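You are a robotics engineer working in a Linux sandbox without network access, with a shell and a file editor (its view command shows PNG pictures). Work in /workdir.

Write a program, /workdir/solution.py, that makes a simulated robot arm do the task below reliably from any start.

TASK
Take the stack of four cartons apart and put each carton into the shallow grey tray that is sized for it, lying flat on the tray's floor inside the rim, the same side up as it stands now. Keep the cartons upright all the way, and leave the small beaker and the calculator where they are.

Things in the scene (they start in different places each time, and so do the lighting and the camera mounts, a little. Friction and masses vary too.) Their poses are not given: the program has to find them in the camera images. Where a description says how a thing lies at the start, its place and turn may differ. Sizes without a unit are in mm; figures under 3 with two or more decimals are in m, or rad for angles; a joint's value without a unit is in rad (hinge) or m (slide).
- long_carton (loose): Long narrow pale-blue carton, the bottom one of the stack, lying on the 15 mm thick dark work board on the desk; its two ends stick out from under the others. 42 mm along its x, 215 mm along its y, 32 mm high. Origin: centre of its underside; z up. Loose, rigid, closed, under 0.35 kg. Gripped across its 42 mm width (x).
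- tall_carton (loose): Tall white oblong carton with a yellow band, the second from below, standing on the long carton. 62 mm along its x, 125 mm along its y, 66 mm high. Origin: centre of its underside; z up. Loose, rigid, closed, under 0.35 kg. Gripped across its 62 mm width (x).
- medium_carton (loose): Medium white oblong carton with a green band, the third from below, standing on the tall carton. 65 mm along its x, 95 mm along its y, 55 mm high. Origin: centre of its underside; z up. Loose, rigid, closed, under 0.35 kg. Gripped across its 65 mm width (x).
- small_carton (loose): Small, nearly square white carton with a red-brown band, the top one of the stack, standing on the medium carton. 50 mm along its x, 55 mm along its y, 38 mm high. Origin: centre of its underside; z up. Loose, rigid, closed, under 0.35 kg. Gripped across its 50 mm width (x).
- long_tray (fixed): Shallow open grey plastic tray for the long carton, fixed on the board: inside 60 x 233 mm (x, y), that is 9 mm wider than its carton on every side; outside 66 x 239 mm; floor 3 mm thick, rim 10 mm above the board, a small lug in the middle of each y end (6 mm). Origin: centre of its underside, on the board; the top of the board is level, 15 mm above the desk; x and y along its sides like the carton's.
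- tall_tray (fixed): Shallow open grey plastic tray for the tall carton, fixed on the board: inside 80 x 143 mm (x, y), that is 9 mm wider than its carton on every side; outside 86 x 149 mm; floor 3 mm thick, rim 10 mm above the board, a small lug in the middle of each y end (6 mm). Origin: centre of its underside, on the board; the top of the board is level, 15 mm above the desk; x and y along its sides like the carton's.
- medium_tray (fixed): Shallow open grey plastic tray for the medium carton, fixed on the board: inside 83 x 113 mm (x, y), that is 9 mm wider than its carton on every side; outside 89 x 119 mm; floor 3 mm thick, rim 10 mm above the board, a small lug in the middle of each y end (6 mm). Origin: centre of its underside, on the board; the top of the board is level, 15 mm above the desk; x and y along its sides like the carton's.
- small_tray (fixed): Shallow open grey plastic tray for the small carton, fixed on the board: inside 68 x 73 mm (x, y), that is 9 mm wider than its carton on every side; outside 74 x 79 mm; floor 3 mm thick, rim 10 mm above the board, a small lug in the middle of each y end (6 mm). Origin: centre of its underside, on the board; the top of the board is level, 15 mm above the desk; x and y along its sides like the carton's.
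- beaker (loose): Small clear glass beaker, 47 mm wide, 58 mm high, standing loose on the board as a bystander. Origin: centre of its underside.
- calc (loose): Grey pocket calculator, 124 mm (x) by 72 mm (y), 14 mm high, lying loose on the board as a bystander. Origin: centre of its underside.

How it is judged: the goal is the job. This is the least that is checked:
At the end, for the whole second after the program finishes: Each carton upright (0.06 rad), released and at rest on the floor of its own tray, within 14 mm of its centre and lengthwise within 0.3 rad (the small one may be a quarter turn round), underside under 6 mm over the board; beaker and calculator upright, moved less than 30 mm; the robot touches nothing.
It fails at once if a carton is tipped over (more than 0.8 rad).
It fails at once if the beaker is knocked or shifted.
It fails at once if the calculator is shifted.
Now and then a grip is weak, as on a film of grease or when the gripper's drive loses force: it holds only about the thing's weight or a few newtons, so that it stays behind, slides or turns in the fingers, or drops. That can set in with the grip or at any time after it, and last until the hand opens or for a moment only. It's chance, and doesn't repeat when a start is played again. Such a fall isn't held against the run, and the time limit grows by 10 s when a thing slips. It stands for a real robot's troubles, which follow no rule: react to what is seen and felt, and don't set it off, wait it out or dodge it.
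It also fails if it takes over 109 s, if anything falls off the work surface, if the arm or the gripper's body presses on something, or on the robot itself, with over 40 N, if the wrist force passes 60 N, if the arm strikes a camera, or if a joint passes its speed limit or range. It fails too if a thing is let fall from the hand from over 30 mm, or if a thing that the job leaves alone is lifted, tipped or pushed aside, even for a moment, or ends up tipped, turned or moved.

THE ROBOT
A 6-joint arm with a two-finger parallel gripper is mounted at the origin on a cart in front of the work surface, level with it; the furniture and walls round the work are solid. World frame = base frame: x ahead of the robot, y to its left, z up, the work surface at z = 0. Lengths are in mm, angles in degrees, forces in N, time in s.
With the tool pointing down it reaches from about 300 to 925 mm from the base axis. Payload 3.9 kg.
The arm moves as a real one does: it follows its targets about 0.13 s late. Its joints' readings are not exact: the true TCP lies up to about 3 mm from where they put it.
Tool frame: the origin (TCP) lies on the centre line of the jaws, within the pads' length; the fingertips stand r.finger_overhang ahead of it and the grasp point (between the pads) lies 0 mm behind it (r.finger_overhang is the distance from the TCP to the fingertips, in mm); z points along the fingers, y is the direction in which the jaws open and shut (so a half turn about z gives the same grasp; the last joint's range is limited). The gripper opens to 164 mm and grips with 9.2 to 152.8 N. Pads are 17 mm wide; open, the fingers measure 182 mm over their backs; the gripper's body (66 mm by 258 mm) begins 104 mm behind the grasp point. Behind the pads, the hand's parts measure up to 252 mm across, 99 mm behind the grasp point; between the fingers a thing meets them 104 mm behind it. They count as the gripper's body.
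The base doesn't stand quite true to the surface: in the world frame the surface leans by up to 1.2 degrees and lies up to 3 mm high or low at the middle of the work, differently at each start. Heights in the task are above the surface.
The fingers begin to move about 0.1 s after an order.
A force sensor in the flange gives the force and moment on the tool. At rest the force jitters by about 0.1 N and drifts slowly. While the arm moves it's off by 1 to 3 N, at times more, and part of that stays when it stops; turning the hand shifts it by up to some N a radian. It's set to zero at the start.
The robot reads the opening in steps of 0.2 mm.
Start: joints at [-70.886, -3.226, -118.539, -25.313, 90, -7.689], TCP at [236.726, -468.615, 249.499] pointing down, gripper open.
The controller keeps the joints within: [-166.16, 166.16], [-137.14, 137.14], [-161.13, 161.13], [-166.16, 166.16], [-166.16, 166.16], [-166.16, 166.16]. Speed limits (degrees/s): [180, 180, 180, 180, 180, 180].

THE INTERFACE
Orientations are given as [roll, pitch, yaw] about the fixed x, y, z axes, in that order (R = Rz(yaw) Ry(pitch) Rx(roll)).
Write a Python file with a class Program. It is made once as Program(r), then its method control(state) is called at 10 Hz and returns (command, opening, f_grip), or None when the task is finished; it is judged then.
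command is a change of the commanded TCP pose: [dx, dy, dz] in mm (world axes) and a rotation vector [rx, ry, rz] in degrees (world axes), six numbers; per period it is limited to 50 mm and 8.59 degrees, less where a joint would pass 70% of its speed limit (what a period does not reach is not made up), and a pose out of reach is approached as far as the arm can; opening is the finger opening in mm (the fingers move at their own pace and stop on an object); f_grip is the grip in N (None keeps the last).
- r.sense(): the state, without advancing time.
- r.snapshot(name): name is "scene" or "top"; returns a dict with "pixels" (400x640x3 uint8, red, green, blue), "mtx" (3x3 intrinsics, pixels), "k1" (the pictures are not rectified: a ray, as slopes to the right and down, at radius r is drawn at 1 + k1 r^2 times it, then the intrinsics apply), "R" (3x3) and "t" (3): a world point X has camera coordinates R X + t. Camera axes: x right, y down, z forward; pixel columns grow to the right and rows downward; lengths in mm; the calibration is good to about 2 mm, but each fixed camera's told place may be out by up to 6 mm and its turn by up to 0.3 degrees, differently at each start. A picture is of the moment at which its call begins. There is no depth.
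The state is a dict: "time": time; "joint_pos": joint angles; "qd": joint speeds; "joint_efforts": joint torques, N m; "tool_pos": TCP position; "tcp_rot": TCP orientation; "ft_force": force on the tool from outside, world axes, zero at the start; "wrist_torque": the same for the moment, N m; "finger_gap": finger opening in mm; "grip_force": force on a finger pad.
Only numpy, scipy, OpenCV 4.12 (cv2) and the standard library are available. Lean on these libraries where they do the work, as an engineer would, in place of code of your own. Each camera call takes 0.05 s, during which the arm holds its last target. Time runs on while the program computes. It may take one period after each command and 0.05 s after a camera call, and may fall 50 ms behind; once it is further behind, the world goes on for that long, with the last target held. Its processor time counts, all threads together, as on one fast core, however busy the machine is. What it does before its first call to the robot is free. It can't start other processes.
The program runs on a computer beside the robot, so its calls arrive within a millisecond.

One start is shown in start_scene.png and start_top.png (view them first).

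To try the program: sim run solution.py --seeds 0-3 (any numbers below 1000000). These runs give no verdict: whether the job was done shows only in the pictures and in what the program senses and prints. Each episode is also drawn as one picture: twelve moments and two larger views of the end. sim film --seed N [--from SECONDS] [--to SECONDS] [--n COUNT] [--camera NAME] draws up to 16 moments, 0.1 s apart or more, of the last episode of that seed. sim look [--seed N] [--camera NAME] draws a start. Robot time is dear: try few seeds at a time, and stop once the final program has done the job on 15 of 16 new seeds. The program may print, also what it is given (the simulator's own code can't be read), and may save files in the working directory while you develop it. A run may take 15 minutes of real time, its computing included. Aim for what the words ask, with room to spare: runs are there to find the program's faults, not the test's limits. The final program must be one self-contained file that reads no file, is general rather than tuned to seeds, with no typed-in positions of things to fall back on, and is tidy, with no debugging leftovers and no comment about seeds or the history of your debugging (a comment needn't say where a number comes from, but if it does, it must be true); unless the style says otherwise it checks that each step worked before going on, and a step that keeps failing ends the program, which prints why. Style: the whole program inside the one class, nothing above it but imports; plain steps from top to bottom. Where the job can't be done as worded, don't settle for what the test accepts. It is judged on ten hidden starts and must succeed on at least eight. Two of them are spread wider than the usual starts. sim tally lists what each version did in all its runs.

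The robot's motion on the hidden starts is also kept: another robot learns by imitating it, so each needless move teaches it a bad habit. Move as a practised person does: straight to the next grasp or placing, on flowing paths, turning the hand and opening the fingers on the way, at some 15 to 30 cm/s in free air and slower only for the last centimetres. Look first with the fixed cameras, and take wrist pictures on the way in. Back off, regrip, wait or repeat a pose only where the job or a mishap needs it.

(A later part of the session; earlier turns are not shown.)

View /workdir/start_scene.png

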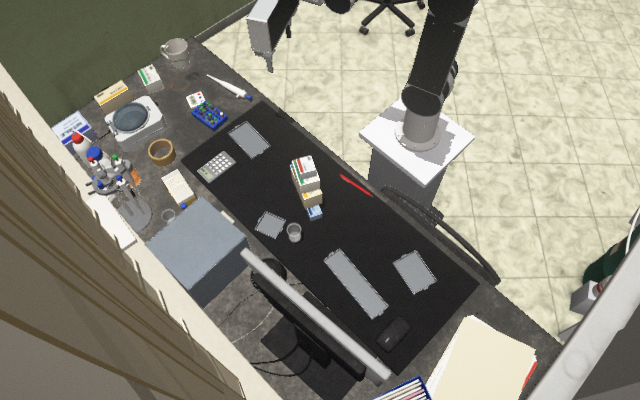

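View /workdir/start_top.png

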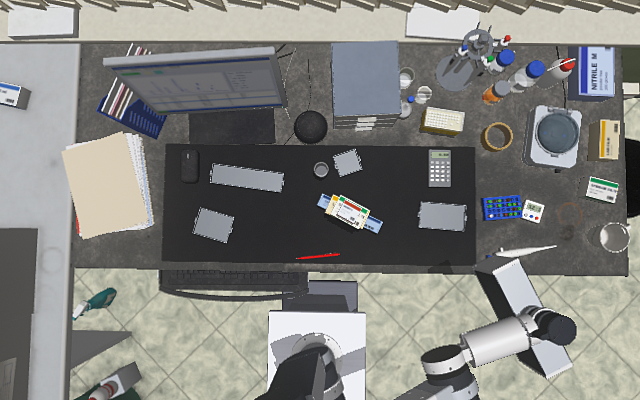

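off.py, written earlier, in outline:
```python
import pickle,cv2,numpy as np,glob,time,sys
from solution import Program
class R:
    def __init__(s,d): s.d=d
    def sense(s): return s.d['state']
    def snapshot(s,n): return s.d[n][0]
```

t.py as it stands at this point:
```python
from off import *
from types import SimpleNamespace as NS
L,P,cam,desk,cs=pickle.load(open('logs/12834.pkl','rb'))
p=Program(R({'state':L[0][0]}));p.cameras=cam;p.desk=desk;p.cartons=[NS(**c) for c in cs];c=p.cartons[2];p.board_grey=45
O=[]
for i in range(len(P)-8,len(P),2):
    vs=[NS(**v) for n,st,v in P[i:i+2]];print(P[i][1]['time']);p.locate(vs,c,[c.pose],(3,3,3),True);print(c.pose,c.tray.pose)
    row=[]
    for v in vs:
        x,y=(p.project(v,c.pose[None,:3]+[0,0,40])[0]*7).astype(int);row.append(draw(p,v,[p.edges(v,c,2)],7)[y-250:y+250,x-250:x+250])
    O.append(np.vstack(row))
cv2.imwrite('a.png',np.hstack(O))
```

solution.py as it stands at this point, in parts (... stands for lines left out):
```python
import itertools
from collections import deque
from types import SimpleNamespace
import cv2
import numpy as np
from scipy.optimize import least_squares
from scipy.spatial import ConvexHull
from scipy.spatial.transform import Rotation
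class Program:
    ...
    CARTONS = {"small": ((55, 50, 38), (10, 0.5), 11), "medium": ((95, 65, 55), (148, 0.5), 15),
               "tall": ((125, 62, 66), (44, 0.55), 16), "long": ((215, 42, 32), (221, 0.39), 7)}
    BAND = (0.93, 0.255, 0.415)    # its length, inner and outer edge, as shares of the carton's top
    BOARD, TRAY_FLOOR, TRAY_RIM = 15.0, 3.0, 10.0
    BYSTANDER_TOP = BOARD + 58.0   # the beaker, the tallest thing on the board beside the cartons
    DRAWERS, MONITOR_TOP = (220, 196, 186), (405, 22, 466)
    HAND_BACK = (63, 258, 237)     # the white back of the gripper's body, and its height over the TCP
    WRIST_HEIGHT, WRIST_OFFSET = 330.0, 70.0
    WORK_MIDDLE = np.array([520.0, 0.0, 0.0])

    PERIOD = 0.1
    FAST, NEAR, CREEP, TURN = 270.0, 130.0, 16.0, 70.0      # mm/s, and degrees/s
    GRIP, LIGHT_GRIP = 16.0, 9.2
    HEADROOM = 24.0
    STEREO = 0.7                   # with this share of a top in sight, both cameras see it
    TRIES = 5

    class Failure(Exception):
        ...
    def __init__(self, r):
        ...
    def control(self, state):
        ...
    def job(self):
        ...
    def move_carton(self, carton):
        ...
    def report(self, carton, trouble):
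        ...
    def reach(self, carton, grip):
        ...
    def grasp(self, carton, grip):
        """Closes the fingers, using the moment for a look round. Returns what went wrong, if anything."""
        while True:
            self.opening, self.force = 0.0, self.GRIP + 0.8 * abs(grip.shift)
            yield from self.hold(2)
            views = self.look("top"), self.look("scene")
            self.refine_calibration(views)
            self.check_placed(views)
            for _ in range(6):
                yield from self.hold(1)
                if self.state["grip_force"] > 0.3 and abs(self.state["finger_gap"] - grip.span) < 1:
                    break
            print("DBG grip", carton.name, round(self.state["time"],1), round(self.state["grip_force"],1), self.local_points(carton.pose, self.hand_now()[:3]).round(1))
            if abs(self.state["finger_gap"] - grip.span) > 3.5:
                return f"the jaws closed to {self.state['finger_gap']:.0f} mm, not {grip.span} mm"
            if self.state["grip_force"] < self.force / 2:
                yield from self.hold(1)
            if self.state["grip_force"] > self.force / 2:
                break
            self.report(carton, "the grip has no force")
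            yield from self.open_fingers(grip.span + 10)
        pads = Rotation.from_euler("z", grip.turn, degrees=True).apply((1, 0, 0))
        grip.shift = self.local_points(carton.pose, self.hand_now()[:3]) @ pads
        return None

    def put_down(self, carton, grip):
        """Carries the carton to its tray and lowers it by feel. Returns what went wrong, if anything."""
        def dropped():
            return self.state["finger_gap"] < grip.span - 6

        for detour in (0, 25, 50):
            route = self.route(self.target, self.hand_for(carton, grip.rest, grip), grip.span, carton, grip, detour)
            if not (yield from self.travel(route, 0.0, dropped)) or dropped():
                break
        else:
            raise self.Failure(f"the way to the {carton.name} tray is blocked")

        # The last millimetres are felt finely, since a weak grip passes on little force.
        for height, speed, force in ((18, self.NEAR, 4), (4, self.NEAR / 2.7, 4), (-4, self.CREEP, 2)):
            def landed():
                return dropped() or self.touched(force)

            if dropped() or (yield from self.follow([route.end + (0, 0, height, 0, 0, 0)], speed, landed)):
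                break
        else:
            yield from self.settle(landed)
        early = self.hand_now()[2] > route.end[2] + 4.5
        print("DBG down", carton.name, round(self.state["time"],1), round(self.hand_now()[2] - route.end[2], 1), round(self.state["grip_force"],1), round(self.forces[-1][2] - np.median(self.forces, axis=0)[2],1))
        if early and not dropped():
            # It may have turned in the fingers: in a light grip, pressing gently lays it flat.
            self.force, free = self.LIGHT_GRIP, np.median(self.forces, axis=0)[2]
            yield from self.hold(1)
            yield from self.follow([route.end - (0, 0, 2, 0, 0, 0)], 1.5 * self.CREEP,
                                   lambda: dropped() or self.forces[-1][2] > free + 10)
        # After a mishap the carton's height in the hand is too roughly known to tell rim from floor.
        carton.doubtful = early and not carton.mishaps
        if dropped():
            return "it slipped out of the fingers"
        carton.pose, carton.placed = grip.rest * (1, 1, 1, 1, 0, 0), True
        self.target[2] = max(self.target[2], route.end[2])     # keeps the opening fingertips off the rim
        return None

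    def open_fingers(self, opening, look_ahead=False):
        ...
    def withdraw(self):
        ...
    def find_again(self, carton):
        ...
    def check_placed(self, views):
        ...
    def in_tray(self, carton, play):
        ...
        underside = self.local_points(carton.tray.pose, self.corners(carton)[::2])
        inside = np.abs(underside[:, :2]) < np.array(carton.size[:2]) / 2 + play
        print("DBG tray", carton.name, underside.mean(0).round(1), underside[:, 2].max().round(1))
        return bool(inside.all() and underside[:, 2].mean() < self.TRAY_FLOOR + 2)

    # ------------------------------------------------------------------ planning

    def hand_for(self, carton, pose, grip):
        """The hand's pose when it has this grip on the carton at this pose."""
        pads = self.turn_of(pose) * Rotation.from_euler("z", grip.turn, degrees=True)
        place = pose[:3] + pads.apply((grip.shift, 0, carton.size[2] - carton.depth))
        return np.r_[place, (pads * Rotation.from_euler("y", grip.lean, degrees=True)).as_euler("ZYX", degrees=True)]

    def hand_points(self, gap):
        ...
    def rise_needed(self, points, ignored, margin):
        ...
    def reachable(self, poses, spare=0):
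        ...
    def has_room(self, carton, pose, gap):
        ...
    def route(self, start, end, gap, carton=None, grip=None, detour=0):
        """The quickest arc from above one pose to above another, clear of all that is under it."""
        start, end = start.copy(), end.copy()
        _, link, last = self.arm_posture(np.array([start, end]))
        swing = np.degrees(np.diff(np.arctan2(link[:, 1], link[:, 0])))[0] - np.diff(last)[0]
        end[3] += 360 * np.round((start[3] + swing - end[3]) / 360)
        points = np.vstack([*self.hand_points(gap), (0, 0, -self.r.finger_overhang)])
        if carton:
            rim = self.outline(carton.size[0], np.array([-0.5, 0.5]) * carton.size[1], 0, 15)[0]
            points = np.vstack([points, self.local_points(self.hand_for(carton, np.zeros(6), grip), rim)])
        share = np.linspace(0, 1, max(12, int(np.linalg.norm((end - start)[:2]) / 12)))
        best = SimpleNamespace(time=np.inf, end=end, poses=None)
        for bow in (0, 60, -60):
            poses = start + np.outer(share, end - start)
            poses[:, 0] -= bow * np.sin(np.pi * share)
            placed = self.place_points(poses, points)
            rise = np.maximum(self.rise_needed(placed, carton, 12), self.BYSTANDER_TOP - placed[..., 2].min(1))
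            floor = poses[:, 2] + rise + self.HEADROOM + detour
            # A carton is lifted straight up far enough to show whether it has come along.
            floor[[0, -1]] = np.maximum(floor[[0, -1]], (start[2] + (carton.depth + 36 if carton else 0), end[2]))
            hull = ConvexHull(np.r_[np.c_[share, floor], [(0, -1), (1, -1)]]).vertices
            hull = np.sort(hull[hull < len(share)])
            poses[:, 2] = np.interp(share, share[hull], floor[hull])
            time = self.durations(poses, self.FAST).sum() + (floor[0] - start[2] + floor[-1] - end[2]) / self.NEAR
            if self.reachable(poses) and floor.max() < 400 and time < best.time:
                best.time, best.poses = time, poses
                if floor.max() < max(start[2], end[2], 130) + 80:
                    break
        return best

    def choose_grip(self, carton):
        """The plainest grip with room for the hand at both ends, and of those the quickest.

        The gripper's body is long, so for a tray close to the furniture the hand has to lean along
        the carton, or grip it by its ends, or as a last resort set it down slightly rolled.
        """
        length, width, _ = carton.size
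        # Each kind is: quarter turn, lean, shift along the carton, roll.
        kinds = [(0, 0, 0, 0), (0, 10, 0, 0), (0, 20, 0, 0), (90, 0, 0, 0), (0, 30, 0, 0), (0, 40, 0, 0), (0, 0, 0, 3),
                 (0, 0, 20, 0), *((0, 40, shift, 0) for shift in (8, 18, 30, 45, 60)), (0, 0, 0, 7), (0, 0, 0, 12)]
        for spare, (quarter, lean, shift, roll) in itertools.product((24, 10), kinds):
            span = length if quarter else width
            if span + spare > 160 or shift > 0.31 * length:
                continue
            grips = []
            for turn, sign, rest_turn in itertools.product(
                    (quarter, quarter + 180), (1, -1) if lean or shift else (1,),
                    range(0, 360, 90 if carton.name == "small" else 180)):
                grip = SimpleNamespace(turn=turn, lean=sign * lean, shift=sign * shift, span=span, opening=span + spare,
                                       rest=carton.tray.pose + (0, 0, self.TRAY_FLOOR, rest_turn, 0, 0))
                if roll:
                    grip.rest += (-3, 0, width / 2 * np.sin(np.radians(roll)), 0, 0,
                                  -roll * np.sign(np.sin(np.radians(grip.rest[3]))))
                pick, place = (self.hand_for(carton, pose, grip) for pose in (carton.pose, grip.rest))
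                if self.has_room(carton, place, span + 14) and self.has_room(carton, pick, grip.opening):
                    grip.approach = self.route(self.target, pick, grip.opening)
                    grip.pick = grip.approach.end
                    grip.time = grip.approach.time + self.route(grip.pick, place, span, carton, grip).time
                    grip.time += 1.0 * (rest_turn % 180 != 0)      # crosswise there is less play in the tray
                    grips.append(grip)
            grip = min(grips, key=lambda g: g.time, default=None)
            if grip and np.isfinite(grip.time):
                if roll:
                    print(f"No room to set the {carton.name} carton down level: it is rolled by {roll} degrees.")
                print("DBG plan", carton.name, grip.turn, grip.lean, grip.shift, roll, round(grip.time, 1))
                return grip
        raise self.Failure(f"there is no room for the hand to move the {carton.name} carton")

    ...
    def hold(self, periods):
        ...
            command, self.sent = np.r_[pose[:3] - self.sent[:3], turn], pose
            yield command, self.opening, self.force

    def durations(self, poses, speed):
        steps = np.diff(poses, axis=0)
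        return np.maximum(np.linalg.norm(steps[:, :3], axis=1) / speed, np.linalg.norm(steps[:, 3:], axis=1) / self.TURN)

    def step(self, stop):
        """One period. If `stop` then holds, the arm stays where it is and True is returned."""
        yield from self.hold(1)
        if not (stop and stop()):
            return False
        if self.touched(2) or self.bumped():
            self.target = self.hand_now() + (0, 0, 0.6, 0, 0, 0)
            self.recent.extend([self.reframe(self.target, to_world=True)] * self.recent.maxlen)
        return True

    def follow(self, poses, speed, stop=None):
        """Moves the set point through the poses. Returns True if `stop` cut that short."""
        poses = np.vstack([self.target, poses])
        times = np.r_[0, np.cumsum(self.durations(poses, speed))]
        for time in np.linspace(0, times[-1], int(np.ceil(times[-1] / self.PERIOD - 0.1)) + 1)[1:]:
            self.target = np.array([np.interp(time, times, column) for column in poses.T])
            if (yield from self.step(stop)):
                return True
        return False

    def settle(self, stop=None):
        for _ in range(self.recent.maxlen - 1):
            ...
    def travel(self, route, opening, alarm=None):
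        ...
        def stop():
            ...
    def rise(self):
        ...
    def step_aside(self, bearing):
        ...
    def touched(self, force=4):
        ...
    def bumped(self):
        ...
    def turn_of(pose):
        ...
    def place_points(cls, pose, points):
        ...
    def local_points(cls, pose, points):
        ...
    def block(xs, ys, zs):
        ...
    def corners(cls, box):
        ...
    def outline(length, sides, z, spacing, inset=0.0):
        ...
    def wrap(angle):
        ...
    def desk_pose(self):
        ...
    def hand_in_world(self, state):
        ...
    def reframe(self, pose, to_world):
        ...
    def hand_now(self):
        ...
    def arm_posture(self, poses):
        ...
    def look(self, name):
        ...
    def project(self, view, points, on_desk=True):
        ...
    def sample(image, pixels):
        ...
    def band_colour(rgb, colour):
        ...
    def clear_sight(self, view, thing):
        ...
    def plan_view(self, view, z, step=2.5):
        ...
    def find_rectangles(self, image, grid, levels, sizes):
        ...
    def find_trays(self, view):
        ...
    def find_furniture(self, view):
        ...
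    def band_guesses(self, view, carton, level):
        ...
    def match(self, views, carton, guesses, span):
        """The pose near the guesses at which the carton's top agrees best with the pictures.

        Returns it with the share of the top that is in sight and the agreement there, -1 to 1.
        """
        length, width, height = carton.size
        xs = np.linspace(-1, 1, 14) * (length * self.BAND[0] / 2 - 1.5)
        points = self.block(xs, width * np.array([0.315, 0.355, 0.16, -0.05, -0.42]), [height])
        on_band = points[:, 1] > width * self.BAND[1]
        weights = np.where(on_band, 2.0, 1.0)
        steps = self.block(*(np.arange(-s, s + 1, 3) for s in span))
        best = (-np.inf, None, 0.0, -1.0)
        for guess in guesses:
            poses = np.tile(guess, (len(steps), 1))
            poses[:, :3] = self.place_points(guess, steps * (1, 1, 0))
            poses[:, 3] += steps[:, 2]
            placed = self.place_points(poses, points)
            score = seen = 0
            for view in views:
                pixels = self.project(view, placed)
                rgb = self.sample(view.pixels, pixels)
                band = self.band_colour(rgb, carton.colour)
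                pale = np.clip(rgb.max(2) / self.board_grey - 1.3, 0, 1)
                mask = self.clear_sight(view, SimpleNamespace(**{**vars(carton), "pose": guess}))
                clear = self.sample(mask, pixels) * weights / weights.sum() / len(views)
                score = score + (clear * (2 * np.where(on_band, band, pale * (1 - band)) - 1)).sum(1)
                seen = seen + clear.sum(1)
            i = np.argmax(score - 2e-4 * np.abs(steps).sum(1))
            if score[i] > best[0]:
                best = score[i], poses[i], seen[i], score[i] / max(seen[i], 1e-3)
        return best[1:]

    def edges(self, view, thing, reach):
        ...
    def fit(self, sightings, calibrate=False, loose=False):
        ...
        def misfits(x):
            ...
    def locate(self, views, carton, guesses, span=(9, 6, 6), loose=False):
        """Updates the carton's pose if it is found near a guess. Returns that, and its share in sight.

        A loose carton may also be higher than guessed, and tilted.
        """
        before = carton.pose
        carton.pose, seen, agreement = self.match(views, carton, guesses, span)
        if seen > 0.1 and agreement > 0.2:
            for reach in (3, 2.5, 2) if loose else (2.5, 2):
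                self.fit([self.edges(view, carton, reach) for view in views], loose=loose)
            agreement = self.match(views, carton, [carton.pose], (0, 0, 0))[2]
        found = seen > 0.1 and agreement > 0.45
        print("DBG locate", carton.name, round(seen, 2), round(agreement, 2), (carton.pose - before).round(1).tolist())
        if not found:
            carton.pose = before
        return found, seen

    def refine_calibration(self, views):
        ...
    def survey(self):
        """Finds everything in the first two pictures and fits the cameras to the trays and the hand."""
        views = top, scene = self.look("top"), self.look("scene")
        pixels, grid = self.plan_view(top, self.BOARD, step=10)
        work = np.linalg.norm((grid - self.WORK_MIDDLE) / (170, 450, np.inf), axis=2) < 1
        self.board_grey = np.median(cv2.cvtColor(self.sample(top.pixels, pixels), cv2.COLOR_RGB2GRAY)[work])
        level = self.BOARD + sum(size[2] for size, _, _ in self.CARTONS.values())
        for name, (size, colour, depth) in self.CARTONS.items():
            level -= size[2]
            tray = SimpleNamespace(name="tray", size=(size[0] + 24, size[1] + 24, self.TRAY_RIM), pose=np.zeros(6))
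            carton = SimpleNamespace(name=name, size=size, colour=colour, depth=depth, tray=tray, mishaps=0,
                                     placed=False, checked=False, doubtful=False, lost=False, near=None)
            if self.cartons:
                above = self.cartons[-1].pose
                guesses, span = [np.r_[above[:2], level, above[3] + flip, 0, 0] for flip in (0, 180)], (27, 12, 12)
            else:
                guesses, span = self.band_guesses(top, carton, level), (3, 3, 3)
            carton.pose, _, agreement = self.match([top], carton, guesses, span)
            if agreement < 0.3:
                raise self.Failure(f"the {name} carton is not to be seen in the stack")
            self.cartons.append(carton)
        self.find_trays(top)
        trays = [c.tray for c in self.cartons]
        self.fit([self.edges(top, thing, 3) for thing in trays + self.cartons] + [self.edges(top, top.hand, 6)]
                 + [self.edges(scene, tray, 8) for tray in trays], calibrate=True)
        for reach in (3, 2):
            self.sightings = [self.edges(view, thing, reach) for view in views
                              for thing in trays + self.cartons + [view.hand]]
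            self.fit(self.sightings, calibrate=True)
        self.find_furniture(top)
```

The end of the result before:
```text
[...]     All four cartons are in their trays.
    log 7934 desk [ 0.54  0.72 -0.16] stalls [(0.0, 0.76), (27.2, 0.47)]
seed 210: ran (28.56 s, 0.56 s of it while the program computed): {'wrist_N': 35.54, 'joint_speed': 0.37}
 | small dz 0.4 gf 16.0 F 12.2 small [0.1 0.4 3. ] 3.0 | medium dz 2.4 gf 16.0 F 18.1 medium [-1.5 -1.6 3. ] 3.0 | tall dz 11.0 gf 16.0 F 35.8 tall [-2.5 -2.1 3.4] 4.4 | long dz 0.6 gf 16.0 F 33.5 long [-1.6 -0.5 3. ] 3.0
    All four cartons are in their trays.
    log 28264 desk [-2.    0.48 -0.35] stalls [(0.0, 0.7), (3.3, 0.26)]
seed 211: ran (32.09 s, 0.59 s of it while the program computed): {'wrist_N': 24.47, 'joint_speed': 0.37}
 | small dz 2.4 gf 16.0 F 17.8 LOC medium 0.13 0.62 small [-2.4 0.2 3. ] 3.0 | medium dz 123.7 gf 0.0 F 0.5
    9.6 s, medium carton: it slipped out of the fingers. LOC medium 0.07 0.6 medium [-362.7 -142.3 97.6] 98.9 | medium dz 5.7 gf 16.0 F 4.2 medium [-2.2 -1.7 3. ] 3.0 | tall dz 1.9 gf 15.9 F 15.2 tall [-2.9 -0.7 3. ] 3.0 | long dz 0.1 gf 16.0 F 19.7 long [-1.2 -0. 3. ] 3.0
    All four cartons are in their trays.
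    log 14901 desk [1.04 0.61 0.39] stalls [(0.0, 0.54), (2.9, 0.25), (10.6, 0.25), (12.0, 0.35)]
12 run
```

```bash
cd /workdir; grep -n "down tall" out.txt | sed -n 11p; python3 - <<'E'
import pickle,glob,numpy as np
np.set_printoptions(precision=1,suppress=True,linewidth=200)
L=pickle.load(open('logs/28264.pkl','rb'))[0]
for st,c,o,f in L:
    if 16.3<st['time']<21: print('%.2f'%st['time'],st['tool_pos'],'cz %.1f'%c[2],st['ft_force'],round(st['finger_gap'],1),round(st['grip_force'],1),f)
E
sim film --seed 209 --from 21 --to 31 --n 12 --camera scene
```

```text
313:    DBG down tall 18.6 11.0 16.0 35.8
16.36 [505.9 -46.2 147.1] cz 146.8 [-0.5 -1.2 -1.1] 61.8 16.0 16.0
16.46 [498.8 -22.9 148. ] cz 146.6 [-0.9 -0.5 -1.1] 61.8 16.0 16.0
16.56 [491.    2.3 148. ] cz 146.4 [-0.3 -0.3 -1.3] 61.8 16.0 16.0
16.66 [483.1  27.8 147.7] cz 146.1 [-1.4 -0.  -1.1] 61.8 16.0 16.0
16.76 [475.2  53.4 147.4] cz 145.9 [-0.6 -0.2 -1.3] 61.8 16.0 16.0
16.86 [467.4  79.  147.1] cz 145.7 [-1.8  0.1 -2. ] 61.8 16.0 16.0
16.96 [459.6 104.6 146.9] cz 145.5 [-0.4 -1.  -1.8] 61.8 16.0 16.0
17.06 [451.8 130.1 146.7] cz 145.3 [ 0.3 -0.6 -1.6] 61.8 16.0 16.0
17.16 [443.6 155.6 146.5] cz 145.1 [ 0.8  0.5 -0.3] 61.8 16.0 16.0
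17.26 [435.1 181.  145.9] cz 144.9 [-0.3 -0.3 -1.8] 61.8 16.0 16.0
17.36 [427.2 206.5 145.7] cz 144.6 [-0.4 -1.4 -1.6] 61.8 16.0 16.0
17.46 [419.4 232.  145.4] cz 144.4 [ 1.3 -0.2 -1.5] 61.8 16.0 16.0
17.56 [411.8 257.5 145.3] cz 141.2 [ 0.5 -1.2 -1.9] 61.8 16.0 16.0
17.66 [404.2 282.2 144.8] cz 135.0 [-0.8  0.4 -1.3] 61.8 16.0 16.0
17.76 [397.9 302.4 142.1] cz 125.8 [-0.8 -0.4 -0.4] 61.8 16.0 16.0
17.86 [393.4 316.6 136.6] cz 113.6 [-0.8  0.7 -1. ] 61.8 16.0 16.0
17.96 [391.7 325.1 128.9] cz 101.4 [-0.7  1.  -0.7] 61.8 16.0 16.0
18.06 [391.  327.6 117.9] cz 91.1 [-0.4 -0.4 -1.5] 61.8 16.0 16.0
18.16 [390.7 328.  106. ] cz 82.7 [-0.1 -1.3 -1.6] 61.8 16.0 16.0
18.26 [390.5 327.9  95.3] cz 76.1 [-0.4 -0.3 -1.7] 61.8 16.0 16.0
18.36 [390.4 327.9  86.5] cz 72.2 [ 0.5 -0.4 -1.2] 61.8 16.0 16.0
18.46 [390.3 327.8  79.5] cz 69.1 [ 0.3 -0.4 -1.6] 61.8 16.0 16.0
18.56 [391.1 328.7  76.1] cz 76.7 [-14.3  -7.8  34.3] 61.8 16.0 9.2
18.66 [391.1 328.9  74. ] cz 76.1 [-6.2 -2.8 14.4] 61.8 9.2 9.2
18.76 [390.1 328.1  74.7] cz 75.0 [-0.4 -0.7 -1.9] 61.8 9.2 9.2
18.86 [390.5 328.2  75.6] cz 73.3 [ 0.3 -0.4 -1. ] 61.8 9.2 9.2
18.96 [390.6 328.2  75.5] cz 71.0 [-0.  -0.6 -1.3] 61.8 9.2 9.2
19.06 [391.3 328.6  74.8] cz 68.8 [ 0.4 -0.4 -0.8] 61.8 9.2 9.2
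19.16 [391.9 329.   73.6] cz 74.2 [-10.3  -4.4  20.5] 61.8 9.2 16.0
19.26 [392.3 329.3  73.2] cz 74.2 [-11.6  -6.6  28. ] 61.8 16.0 16.0
19.46 [391.7 328.5  74. ] cz 76.9 [ 0.2 -0.5  0.1] 75.3 0.0 16.0
19.56 [391.7 328.5  74.6] cz 82.1 [ 0.4 -0.6 -0.4] 75.9 0.0 16.0
19.66 [391.8 328.5  77. ] cz 90.0 [-0.3 -0.7 -0.8] 75.9 0.0 16.0
19.76 [391.9 328.6  81.9] cz 100.6 [-0.3 -0.6 -0.6] 75.9 0.0 16.0
19.86 [392.1 328.7  89.4] cz 108.5 [-0.3 -0.2 -1. ] 75.9 0.0 16.0
19.96 [392.5 328.   98.7] cz 113.8 [-0.3  1.1  0.3] 75.9 0.0 16.0
20.06 [394.4 322.8 107. ] cz 116.4 [-0.5  0.8 -0.1] 68.4 0.0 16.0
20.16 [399.  312.  113.7] cz 116.3 [-0.5  1.7  1.3] 66.4 0.0 16.0
20.26 [404.8 294.3 117.1] cz 115.9 [-0.5  1.3  0.9] 66.0 0.0 16.0
20.36 [412.  271.1 117.8] cz 115.3 [-0.4  0.3  1.2] 66.0 0.0 16.0
20.46 [419.4 245.9 117.4] cz 114.5 [-0.1  0.4  0.8] 66.0 0.0 16.0
20.56 [427.2 220.5 116.8] cz 113.8 [-1.  -0.3  0.7] 66.0 0.0 16.0
20.66 [435.1 195.  116.1] cz 113.0 [ 0.4  1.2 -0.4] 66.0 0.0 16.0
20.76 [443.  169.4 115.4] cz 112.2 [-0.3  0.9  0.6] 66.0 0.0 16.0
20.86 [450.9 143.9 114.8] cz 111.5 [-0.9 -0.1 -0.1] 66.0 0.0 16.0
20.96 [458.6 118.3 114.3] cz 110.7 [-0.1 -0.5  0.6] 66.0 0.0 16.0
picture: /workdir/pics/part_0_209.png
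```

View /workdir/pics/part_0_209.png

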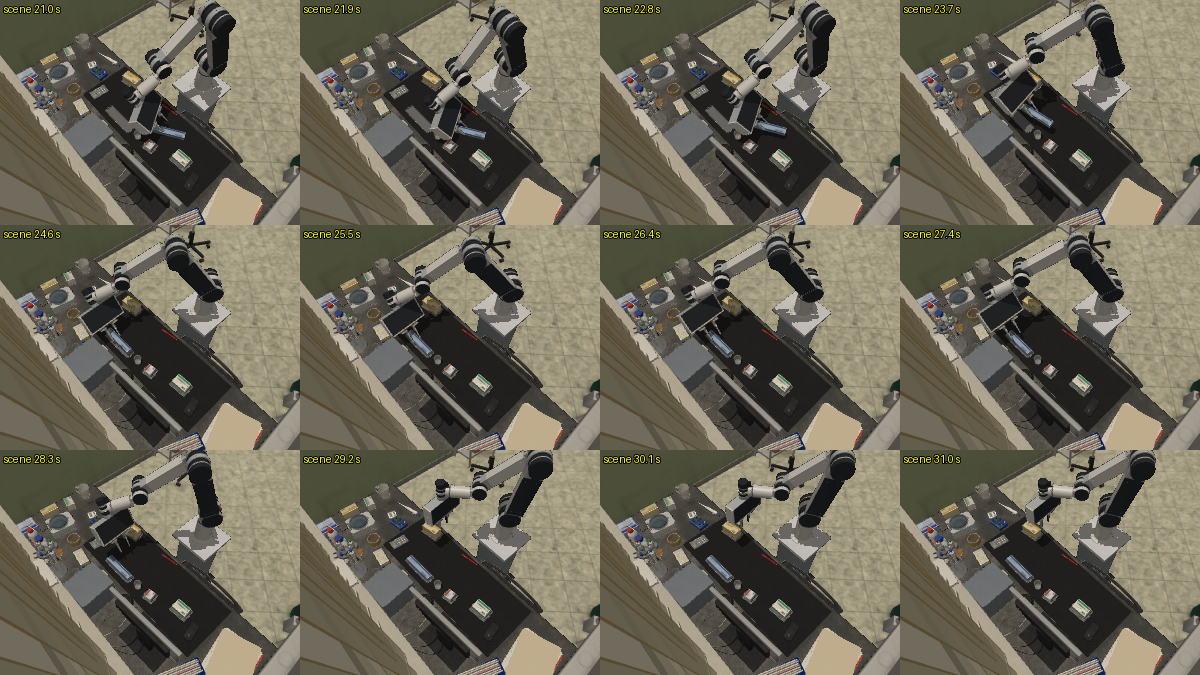

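```bash
cd /workdir; python3 - <<'E'
s=open('solution.py').read()
def rep(a,b,n=1):
    global s
    assert s.count(a)==n,(s.count(a),a)
    s=s.replace(a,b)
rep("16.0, 9.2","14.0, 9.2");rep("0.8 * abs(grip.shift)","0.6 * abs(grip.shift)");rep("130.0, 16.0, 70.0","130.0, 14.0, 70.0")
rep("pads.apply((grip.shift, 0, carton.size[2] - carton.depth))","pads.apply((grip.shift, 0, grip.height))")
rep('''        grip.shift = self.local_points(carton.pose, self.hand_now()[:3]) @ pads
''','''        hand = self.local_points(carton.pose, self.hand_now()[:3])
        grip.shift, grip.height = hand @ pads, hand[2]
''')
rep('''shift=sign * shift, span=span, opening=span + spare,
                                       rest=''','''shift=sign * shift, height=height - carton.depth,
                                       span=span, opening=span + spare,
                                       rest=''')
rep("length, width, _ = carton.size\n        # Each","length, width, height = carton.size\n        # Each")
rep("self.hand_for(carton, ","self.hand_for(",3)
rep("def hand_for(self, carton, pose, grip):","def hand_for(self, pose, grip):");rep("on the carton at this pose","on a carton at this pose")
open('solution.py','w').write(s)
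E
cat > stage.py <<'E'

_Q = Program
class Program(_Q):
    fuse=None
    def put_down(s, c, g):
        if not getattr(c,'staged',0):
            c.staged=1; rng=np.random.default_rng(int(abs(c.pose[0])*1000))
            if rng.random()<0.7: s.fuse=[int(rng.integers(8,22)),g.span]
        t=yield from super().put_down(c,g); s.fuse=None
        return t
    def control(s,st):
        o=super().control(st)
        if o and s.fuse:
            s.fuse[0]-=1
            if s.fuse[0] in(0,-1): print('STAGE drop',round(st['time'],1),st['tool_pos'].round()); o=(o[0],s.fuse[1]+6,o[2])
        return o
E
cat solution.py tail.py stage.py > dev2.py; sim run dev2.py --seeds 300-303 > out.txt; sed 's/DBG //' out.txt | grep -v "grip \|plan"
```

```text
seed 300: stopped at 12.21 s: the force at the wrist passed 60 N (12.21 s, 0.71 s of it while the program computed)
  peaks (forces smoothed over 0.04 s; joint_speed as a share of its limit): {'wrist_N': 60.72, 'joint_speed': 0.55}
  printed:
    STAGE drop 6.2 [396. 340.  88.]
    STAGE drop 6.3 [396. 340.  77.]
    down small 6.6 10.1 14.0 22.0
    locate medium 1.0 0.89 [-0.1, -0.3, 0.0, -0.1, 0.0, 0.0]
    locate small 0.99 0.95 [5.8, -8.8, 0.8, 0.3, 1.5, 0.8]
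    tray small [-10.3  -2.    3.8] 4.8
    9.8 s, small carton: it is not lying flat inside the rim.
    STAGE drop 11.4 [536. 203. 166.]
    STAGE drop 11.5 [548. 215. 157.]
    down medium 11.9 53.2 0.0 0.1
    11.9 s, medium carton: it slipped out of the fingers.
seed 301: ran (26.01 s, 1.41 s of it while the program computed)
  peaks (forces smoothed over 0.04 s; joint_speed as a share of its limit): {'wrist_N': 30.75, 'joint_speed': 0.28}
  printed:
    STAGE drop 5.3 [628.  99. 150.]
    STAGE drop 5.5 [635. 114. 135.]
    down small 5.8 40.6 0.0 0.3
    5.8 s, small carton: it slipped out of the fingers.
    locate small 0.82 -0.19 [3.7, 5.6, 0.0, 3.0, 0.0, 0.0]
    locate small 1.0 0.94 [97.0, 193.8, -149.2, 22.9, -1.5, -2.7]
    tray small [-5.   1.8  3.8] 5.7
    down medium 14.6 0.5 14.0 12.5
    locate tall 1.0 0.98 [0.1, 0.3, 0.0, -0.0, 0.0, 0.0]
    locate medium 1.0 0.9 [2.3, -1.7, 0.0, 0.4, 0.0, 0.0]
    tray medium [-2.  -2.1  3. ] 3.0
    STAGE drop 19.3 [ 463. -185.  150.]
    STAGE drop 19.4 [ 448. -205.  149.]
    down tall 19.8 52.9 0.0 0.6
    19.8 s, tall carton: it slipped out of the fingers.
    locate tall 1.0 -0.39 [3.2, 2.8, 0.0, 3.0, 0.0, 0.0]
    locate tall 1.0 -0.39 [3.2, 2.8, 0.0, 3.0, 0.0, 0.0]
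    locate tall 1.0 -0.42 [3.4, 5.8, 0.0, 3.0, 0.0, 0.0]
    Stopped: the tall carton is nowhere to be seen upright
    log 15143 desk [-0.1   0.96 -0.01] stalls [(0.0, 0.89), (3.6, 0.26), (7.2, 0.3), (9.1, 0.38), (20.9, 0.31), (22.2, 0.32)]
seed 302: ran (11.1 s, 1.1 s of it while the program computed)
  peaks (forces smoothed over 0.04 s; joint_speed as a share of its limit): {'wrist_N': 2.17, 'joint_speed': 0.24}
  printed:
    STAGE drop 4.7 [557. -61. 233.]
    STAGE drop 4.8 [550. -78. 232.]
    down small 5.2 161.8 0.0 -1.0
    5.2 s, small carton: it slipped out of the fingers.
    locate small 1.0 -0.14 [0.0, 0.0, 0.0, 0.0, 0.0, 0.0]
    locate small 1.0 -0.14 [0.0, 0.0, 0.0, 0.0, 0.0, 0.0]
    locate small 1.0 -0.14 [0.0, 0.0, 0.0, 0.0, 0.0, 0.0]
    Stopped: the small carton is nowhere to be seen upright
    log 21676 desk [-0.81 -0.05 -0.02] stalls [(0.0, 0.93), (3.7, 0.26), (6.1, 0.3), (7.4, 0.31)]
seed 303: ran (8.37 s, 1.18 s of it while the program computed)
  peaks (forces smoothed over 0.04 s; joint_speed as a share of its limit): {'wrist_N': 1.95, 'joint_speed': 0.26}
  printed:
    STAGE drop 5.1 [ 558. -110.  209.]
    STAGE drop 5.2 [ 558. -132.  197.]
    down small 5.6 101.3 0.0 0.2
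    5.6 s, small carton: it slipped out of the fingers.
    locate small 1.0 0.55 [87.3, -156.7, -141.1, 14.8, -1.3, 6.5]
    tray small [ 83.7 -89.7  11.9] 15.4
    Stopped: there is no room for the hand to move the small carton
    log 3304 desk [-0.13  0.79  0.04] stalls [(0.0, 0.86), (3.8, 0.25)]
seed 300 drawn, picture: /workdir/pics/film_57_300.png
seed 301 drawn, picture: /workdir/pics/film_57_301.png
seed 302 drawn, picture: /workdir/pics/film_57_302.png
seed 303 drawn, picture: /workdir/pics/film_57_303.png
4 run
```

```bash
cd /workdir; sim film --seed 300 --from 11.2 --to 12.2 --n 8 --camera scene; cat > t.py <<'E'
from off import *
from types import SimpleNamespace as NS
O=[]
for tag,ci in(('15143',2),('21676',0),('3304',0)):
    L,P,cam,desk,cs=pickle.load(open('logs/%s.pkl'%tag,'rb'))
    p=Program(R({'state':L[0][0]}));p.cameras=cam;p.desk=desk;p.cartons=[NS(**c) for c in cs];c=p.cartons[ci];row=[]
    for n,st,v in P[-2:]:
        v=NS(**v);x,y=(p.project(v,np.r_[c.near,30][None])[0]*4).astype(int);row.append(np.pad(draw(p,v,[],4),((300,300),(300,300),(0,0)))[y:y+600,x:x+600])
    O.append(np.vstack(row))
cv2.imwrite('a.png',np.hstack(O))
E
python3 t.py
```

View /workdir/a.png

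View /workdir/pics/film_57_300.png

```text
picture: /workdir/pics/part_1_300.png
```

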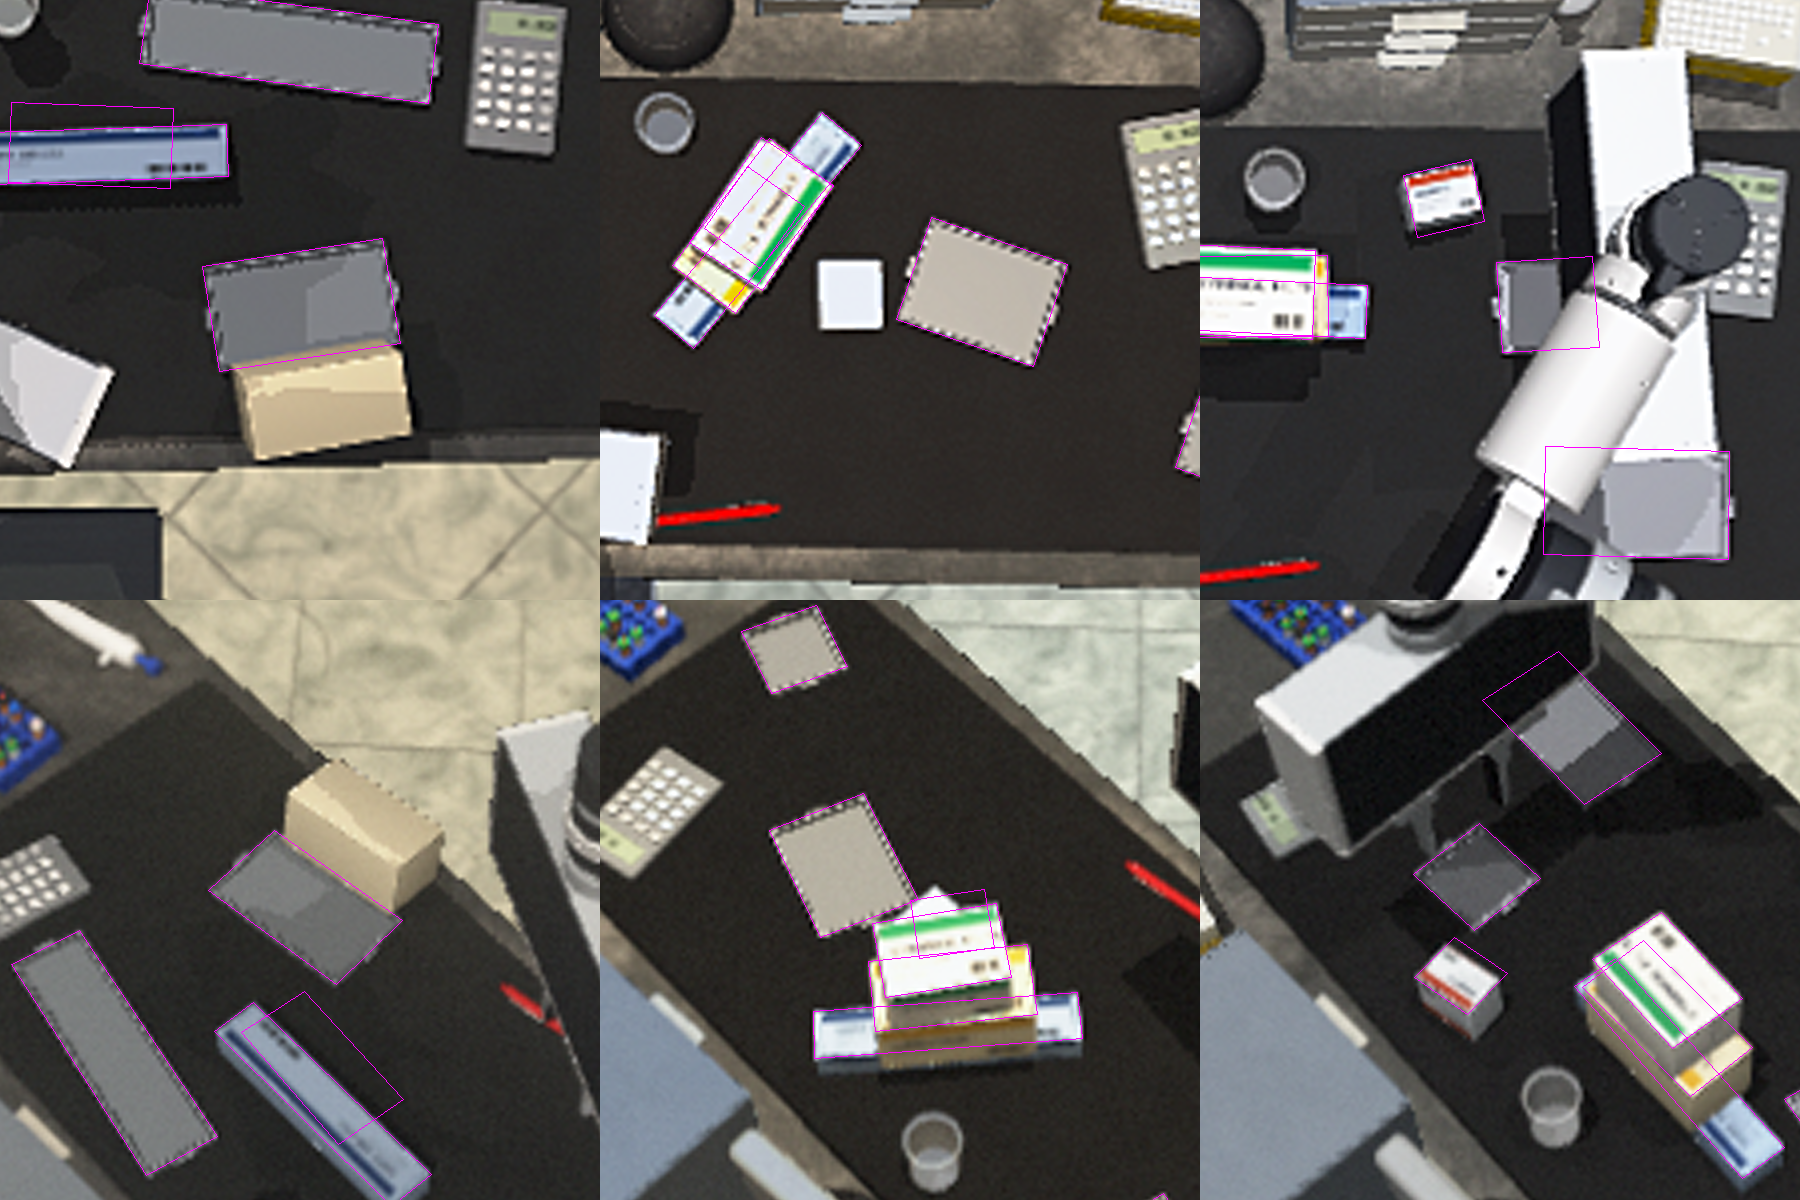

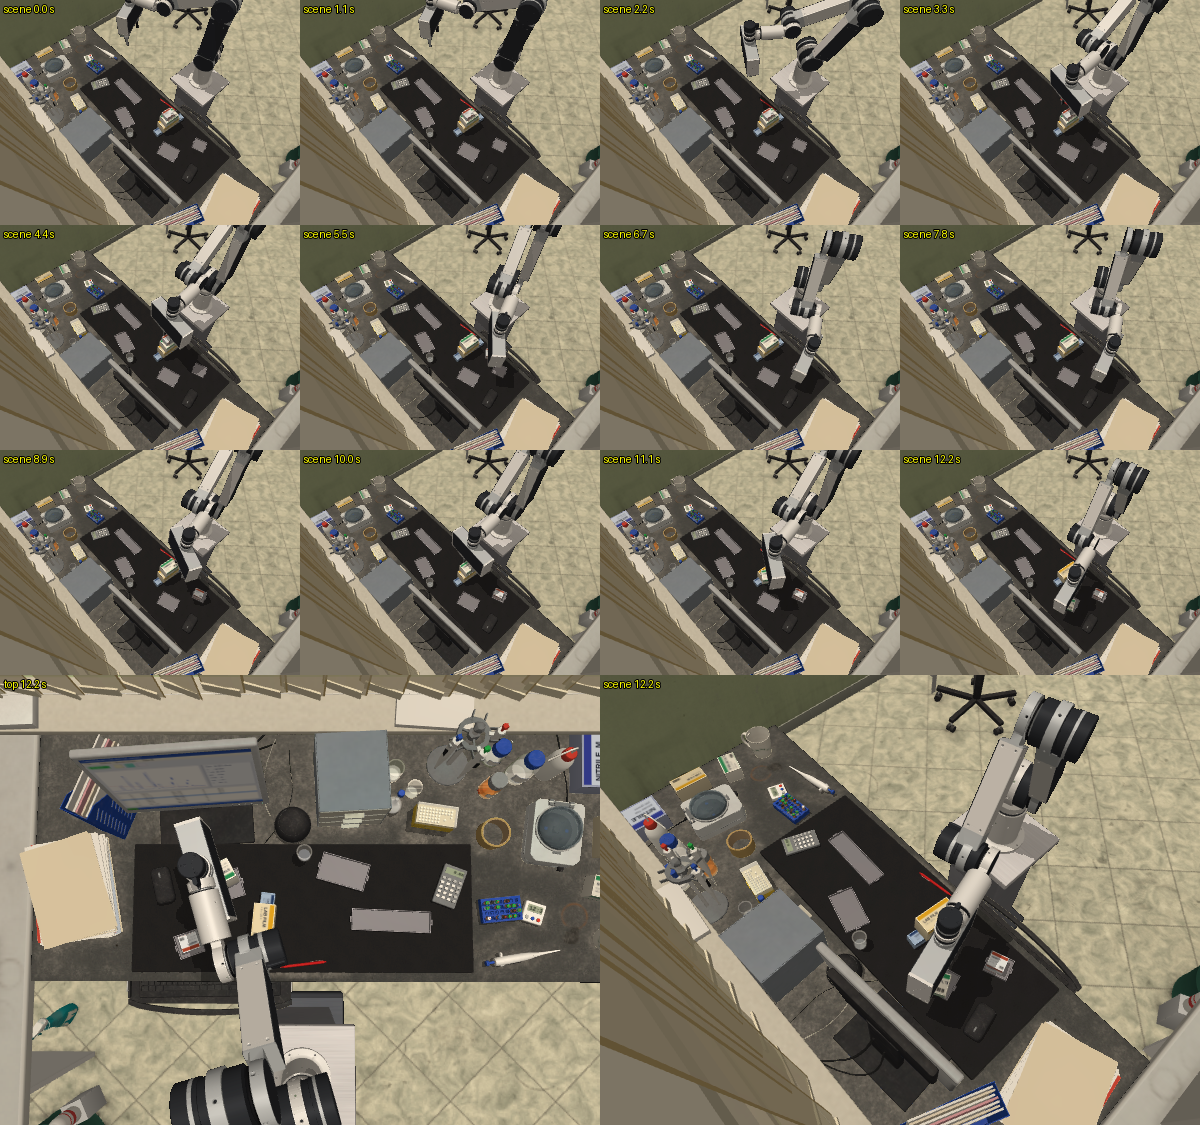

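```bash
cd /workdir; cp solution.py old.py; python3 - <<'E'
s=open('solution.py').read()
def rep(a,b,n=1):
    global s
    assert s.count(a)==n,(s.count(a),a)
    s=s.replace(a,b)
def between(a,b,new):
    global s
    i=s.index(a);j=s.index(b,i);s=s[:i]+new+s[j:]
between("    def step(self","    def follow",'''    def step(self, stop):
        """One period. If `stop` then holds, the motion is broken off and True is returned."""
        yield from self.hold(1)
        if not (stop and stop()):
            return False
        here = self.hand_now()
        if self.touched(2) or self.bumped():
            self.target = here + (0, 0, 0.6, 0, 0, 0)
            self.recent.extend([self.reframe(self.target, to_world=True)] * self.recent.maxlen)
        else:
            # Nothing is touched, so a carton has fallen: coast to a stop, but sink no further onto it.
            self.target[2] = max(self.target[2], here[2] + 10)
            for pose in self.recent:
                pose[2] = max(pose[2], self.state["tool_pos"][2] + 10)
        return True

''')
rep('return self.state["finger_gap"] < grip.span - 6','return self.state["finger_gap"] < grip.span - 3.5')
rep('if abs(self.state["finger_gap"] - grip.span) > 3.5:','if abs(self.state["finger_gap"] - grip.span) > 3:')
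rep("agreement > 0.45","agreement > (0.6 if loose else 0.45)")
rep("(27, 12, 12)","(36, 15, 18)")
open('solution.py','w').write(s)
E
cat > t.py <<'E'
from off import *
import old
np.set_printoptions(precision=1)
D=[pickle.load(open(f,'rb')) for f in sorted(glob.glob('data/*'))]
for f in sorted(glob.glob('logs/*')):
    L,P,*_=pickle.load(open(f,'rb'));D.append({'state':L[0][0],**{n:[{k:v[k] for k in('pixels','mtx','k1','R','t')}] for n,st,v in P[:2]}})
for k,d in enumerate(D):
    p=Program(R(d));q=old.Program(R(d));M=[];A=[];fr=p.find_rectangles;m=p.match
    def f2(im,g,l,sz):
        r=fr(im,g,l,sz);M.extend(round(x[0]) for x in r)
        if len(sz)==4:
            im=im.copy()
            for (mf,ps),z in zip(r,sz):
                cv2.fillConvexPoly(im,cv2.boxPoints((tuple((ps[:2]-g[0,0,:2])/2.5),(z[0]/2.5+6,z[1]/2.5+6),ps[3])).astype(np.int32),0)
            M.append([round(x[0]) for x in fr(im,g,l,sz)])
        return r
    def m2(*a): r=m(*a);A.append((round(float(r[1]),2),round(float(r[2]),2)));return r
    p.find_rectangles=f2;p.match=m2;p.survey();q.survey()
    print(k,M,A[2:],max(abs(a.pose-b.pose).max() for a,b in zip(p.cartons,q.cartons)).round(1),np.abs([np.r_[p.local_points(b.pose,a.pose[:3])[:2],p.wrap(a.pose[3]-b.pose[3])] for a,b in zip(p.cartons,p.cartons[1:])]).max(0))
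E
python3 t.py
```

```text
0 [8, 6, 9, 6, [21, 12, 24, 47], 7, 11] [(0.17, 0.88), (0.39, 0.73)] 0.0 [4.5 7.  7.2]
1 [12, 7, 6, 6, [14, 12, 23, 42], 8, 13] [(0.14, 1.0), (0.36, 0.9)] 0.0 [5.6 1.5 4.4]
2 [8, 6, 7, 6, [14, 13, 23, 36], 7, 12] [(0.15, 1.0), (0.36, 0.94)] 0.0 [11.5  5.8  9.5]
3 [8, 7, 6, 7, [15, 13, 25, 34], 8, 13] [(0.14, 0.89), (0.35, 0.98)] 0.0 [6.5 1.1 0.9]
4 [7, 6, 4, 5, [19, 14, 25, 36], 5, 10] [(0.19, 1.0), (0.36, 0.95)] 0.0 [11.   3.3  3.3]
5 [9, 6, 6, 6, [17, 14, 26, 35], 6, 11] [(0.14, 1.0), (0.36, 0.75)] 0.0 [11.8  3.8  4.4]
6 [9, 7, 6, 7, [17, 13, 25, 37], 5, 10] [(0.17, 1.0), (0.36, 0.84)] 0.0 [7.1 2.4 2.8]
7 [8, 7, 7, 5, [16, 13, 25, 36], 7, 8] [(0.14, 1.0), (0.36, 0.94)] 0.0 [8.6 2.8 3. ]
8 [6, 11, 8, 11, [20, 12, 19, 36], 6, 14] [(0.17, 1.0), (0.36, 0.98)] 0.0 [10.4  2.1  4.4]
9 [7, 8, 5, 4, [16, 13, 21, 34], 5, 15] [(0.17, 0.97), (0.37, 0.95)] 0.0 [11.9  3.9  3.8]
10 [9, 7, 8, 8, [17, 11, 22, 45], 9, 10] [(0.14, 1.0), (0.36, 0.93)] 0.0 [8.  2.9 2.4]
11 [6, 5, 4, 5, [16, 13, 25, 35], 4, 9] [(0.19, 1.0), (0.36, 0.78)] 0.0 [11.9  2.7  4.2]
12 [7, 6, 6, 7, [11, 15, 27, 35], 6, 10] [(0.19, 1.0), (0.43, 0.81)] 0.0 [10.7  2.5  3.7]
13 [10, 8, 7, 7, [20, 11, 23, 37], 11, 14] [(0.19, 0.94), (0.36, 0.8)] 0.0 [7.5 3.3 3.9]
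14 [7, 9, 7, 7, [19, 14, 26, 29], 5, 15] [(0.15, 1.0), (0.36, 0.84)] 0.0 [4.2 3.  3.1]
15 [6, 7, 6, 6, [18, 14, 25, 29], 7, 13] [(0.14, 1.0), (0.36, 0.83)] 0.0 [9.6 1.9 2.8]
16 [8, 6, 6, 7, [19, 13, 25, 36], 6, 7] [(0.21, 0.97), (0.36, 0.94)] 0.0 [10.4  3.2  3.9]
17 [7, 6, 6, 6, [15, 11, 23, 36], 6, 11] [(0.14, 1.0), (0.36, 1.0)] 0.0 [11.4  3.1  3.4]
18 [8, 6, 8, 7, [13, 13, 24, 36], 8, 13] [(0.19, 0.85), (0.36, 0.91)] 0.0 [9.  1.7 3.7]
19 [8, 6, 6, 6, [11, 14, 25, 33], 5, 7] [(0.14, 1.0), (0.29, 0.9)] 0.0 [9.8 3.6 4.3]
20 [7, 9, 7, 7, [18, 13, 24, 36], 7, 10] [(0.16, 1.0), (0.36, 1.0)] 0.0 [11.1  2.6  1.6]
21 [8, 6, 8, 7, [19, 12, 24, 33], 6, 12] [(0.29, 0.74), (0.36, 0.91)] 0.0 [4.  2.6 3.9]
22 [7, 6, 5, 5, [22, 15, 27, 36], 6, 9] [(0.14, 1.0), (0.36, 0.6)] 0.0 [7.4 2.4 5.2]
23 [7, 6, 8, 6, [18, 13, 24, 36], 7, 12] [(0.16, 0.99), (0.41, 0.87)] 0.0 [11.5  3.5  4.2]
24 [8, 6, 5, 7, [14, 13, 25, 35], 4, 11] [(0.14, 1.0), (0.36, 0.86)] 0.0 [10.3  1.3  3.2]
25 [8, 7, 6, 6, [16, 11, 23, 34], 5, 8] [(0.14, 1.0), (0.36, 0.91)] 0.0 [8.6 2.4 4.1]
26 [9, 7, 6, 6, [20, 12, 23, 35], 4, 9] [(0.15, 0.98), (0.36, 0.92)] 0.0 [11.3  2.4  3.9]
27 [8, 6, 7, 8, [16, 12, 24, 48], 5, 9] [(0.24, 0.81), (0.36, 1.0)] 0.0 [7.  2.5 2.8]
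28 [8, 8, 8, 8, [11, 12, 20, 61], 10, 7] [(0.2, 1.0), (0.36, 1.0)] 0.0 [8.9 2.  4.1]
29 [8, 8, 6, 7, [14, 11, 20, 35], 7, 12] [(0.17, 1.0), (0.36, 0.81)] 0.0 [7.4 3.6 4.5]
30 [10, 8, 9, 7, [14, 14, 24, 36], 7, 9] [(0.2, 1.0), (0.38, 0.96)] 0.0 [8.7 2.6 4.5]
31 [7, 6, 6, 7, [14, 13, 24, 36], 8, 19] [(0.16, 0.97), (0.35, 0.86)] 0.0 [11.7  2.1  4. ]
32 [9, 6, 8, 7, [21, 12, 24, 33], 6, 15] [(0.14, 1.0), (0.36, 0.98)] 0.0 [5.4 3.4 4.2]
33 [8, 6, 6, 7, [16, 12, 24, 37], 3, 10] [(0.3, 0.75), (0.31, 0.69)] 0.0 [9.4 3.  3.4]
34 [8, 6, 8, 6, [13, 13, 25, 35], 9, 17] [(0.19, 1.0), (0.36, 0.9)] 0.0 [9.6 3.  3.5]
35 [8, 7, 6, 6, [15, 12, 23, 44], 5, 10] [(0.15, 1.0), (0.36, 1.0)] 0.0 [9.7 3.1 4.1]
36 [8, 4, 2, 7, [18, 13, 24, 36], 8, 15] [(0.16, 1.0), (0.36, 0.96)] 0.0 [4.8 2.5 3.3]
37 [9, 7, 4, 7, [15, 14, 25, 37], 9, 9] [(0.27, 0.67), (0.36, 0.87)] 0.0 [11.8  3.7  2.5]
38 [8, 8, 6, 7, [20, 12, 24, 48], 9, 10] [(0.2, 1.0), (0.36, 0.96)] 0.0 [9.8 2.2 3.3]
39 [9, 6, 7, 7, [18, 14, 26, 43], 6, 7] [(0.19, 0.92), (0.42, 0.8)] 0.0 [9.8 4.1 3.6]
40 [9, 7, 5, 7, [21, 13, 25, 38], 6, 13] [(0.21, 0.9), (0.35, 0.96)] 0.0 [6.4 1.6 2.2]
41 [8, 5, 5, 5, [21, 13, 25, 28], 5, 12] [(0.14, 1.0), (0.36, 0.91)] 0.0 [5.5 3.2 4.3]
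42 [7, 7, 5, 6, [20, 12, 24, 37], 5, 10] [(0.17, 0.86), (0.36, 1.0)] 0.0 [7.  2.8 4.3]
```

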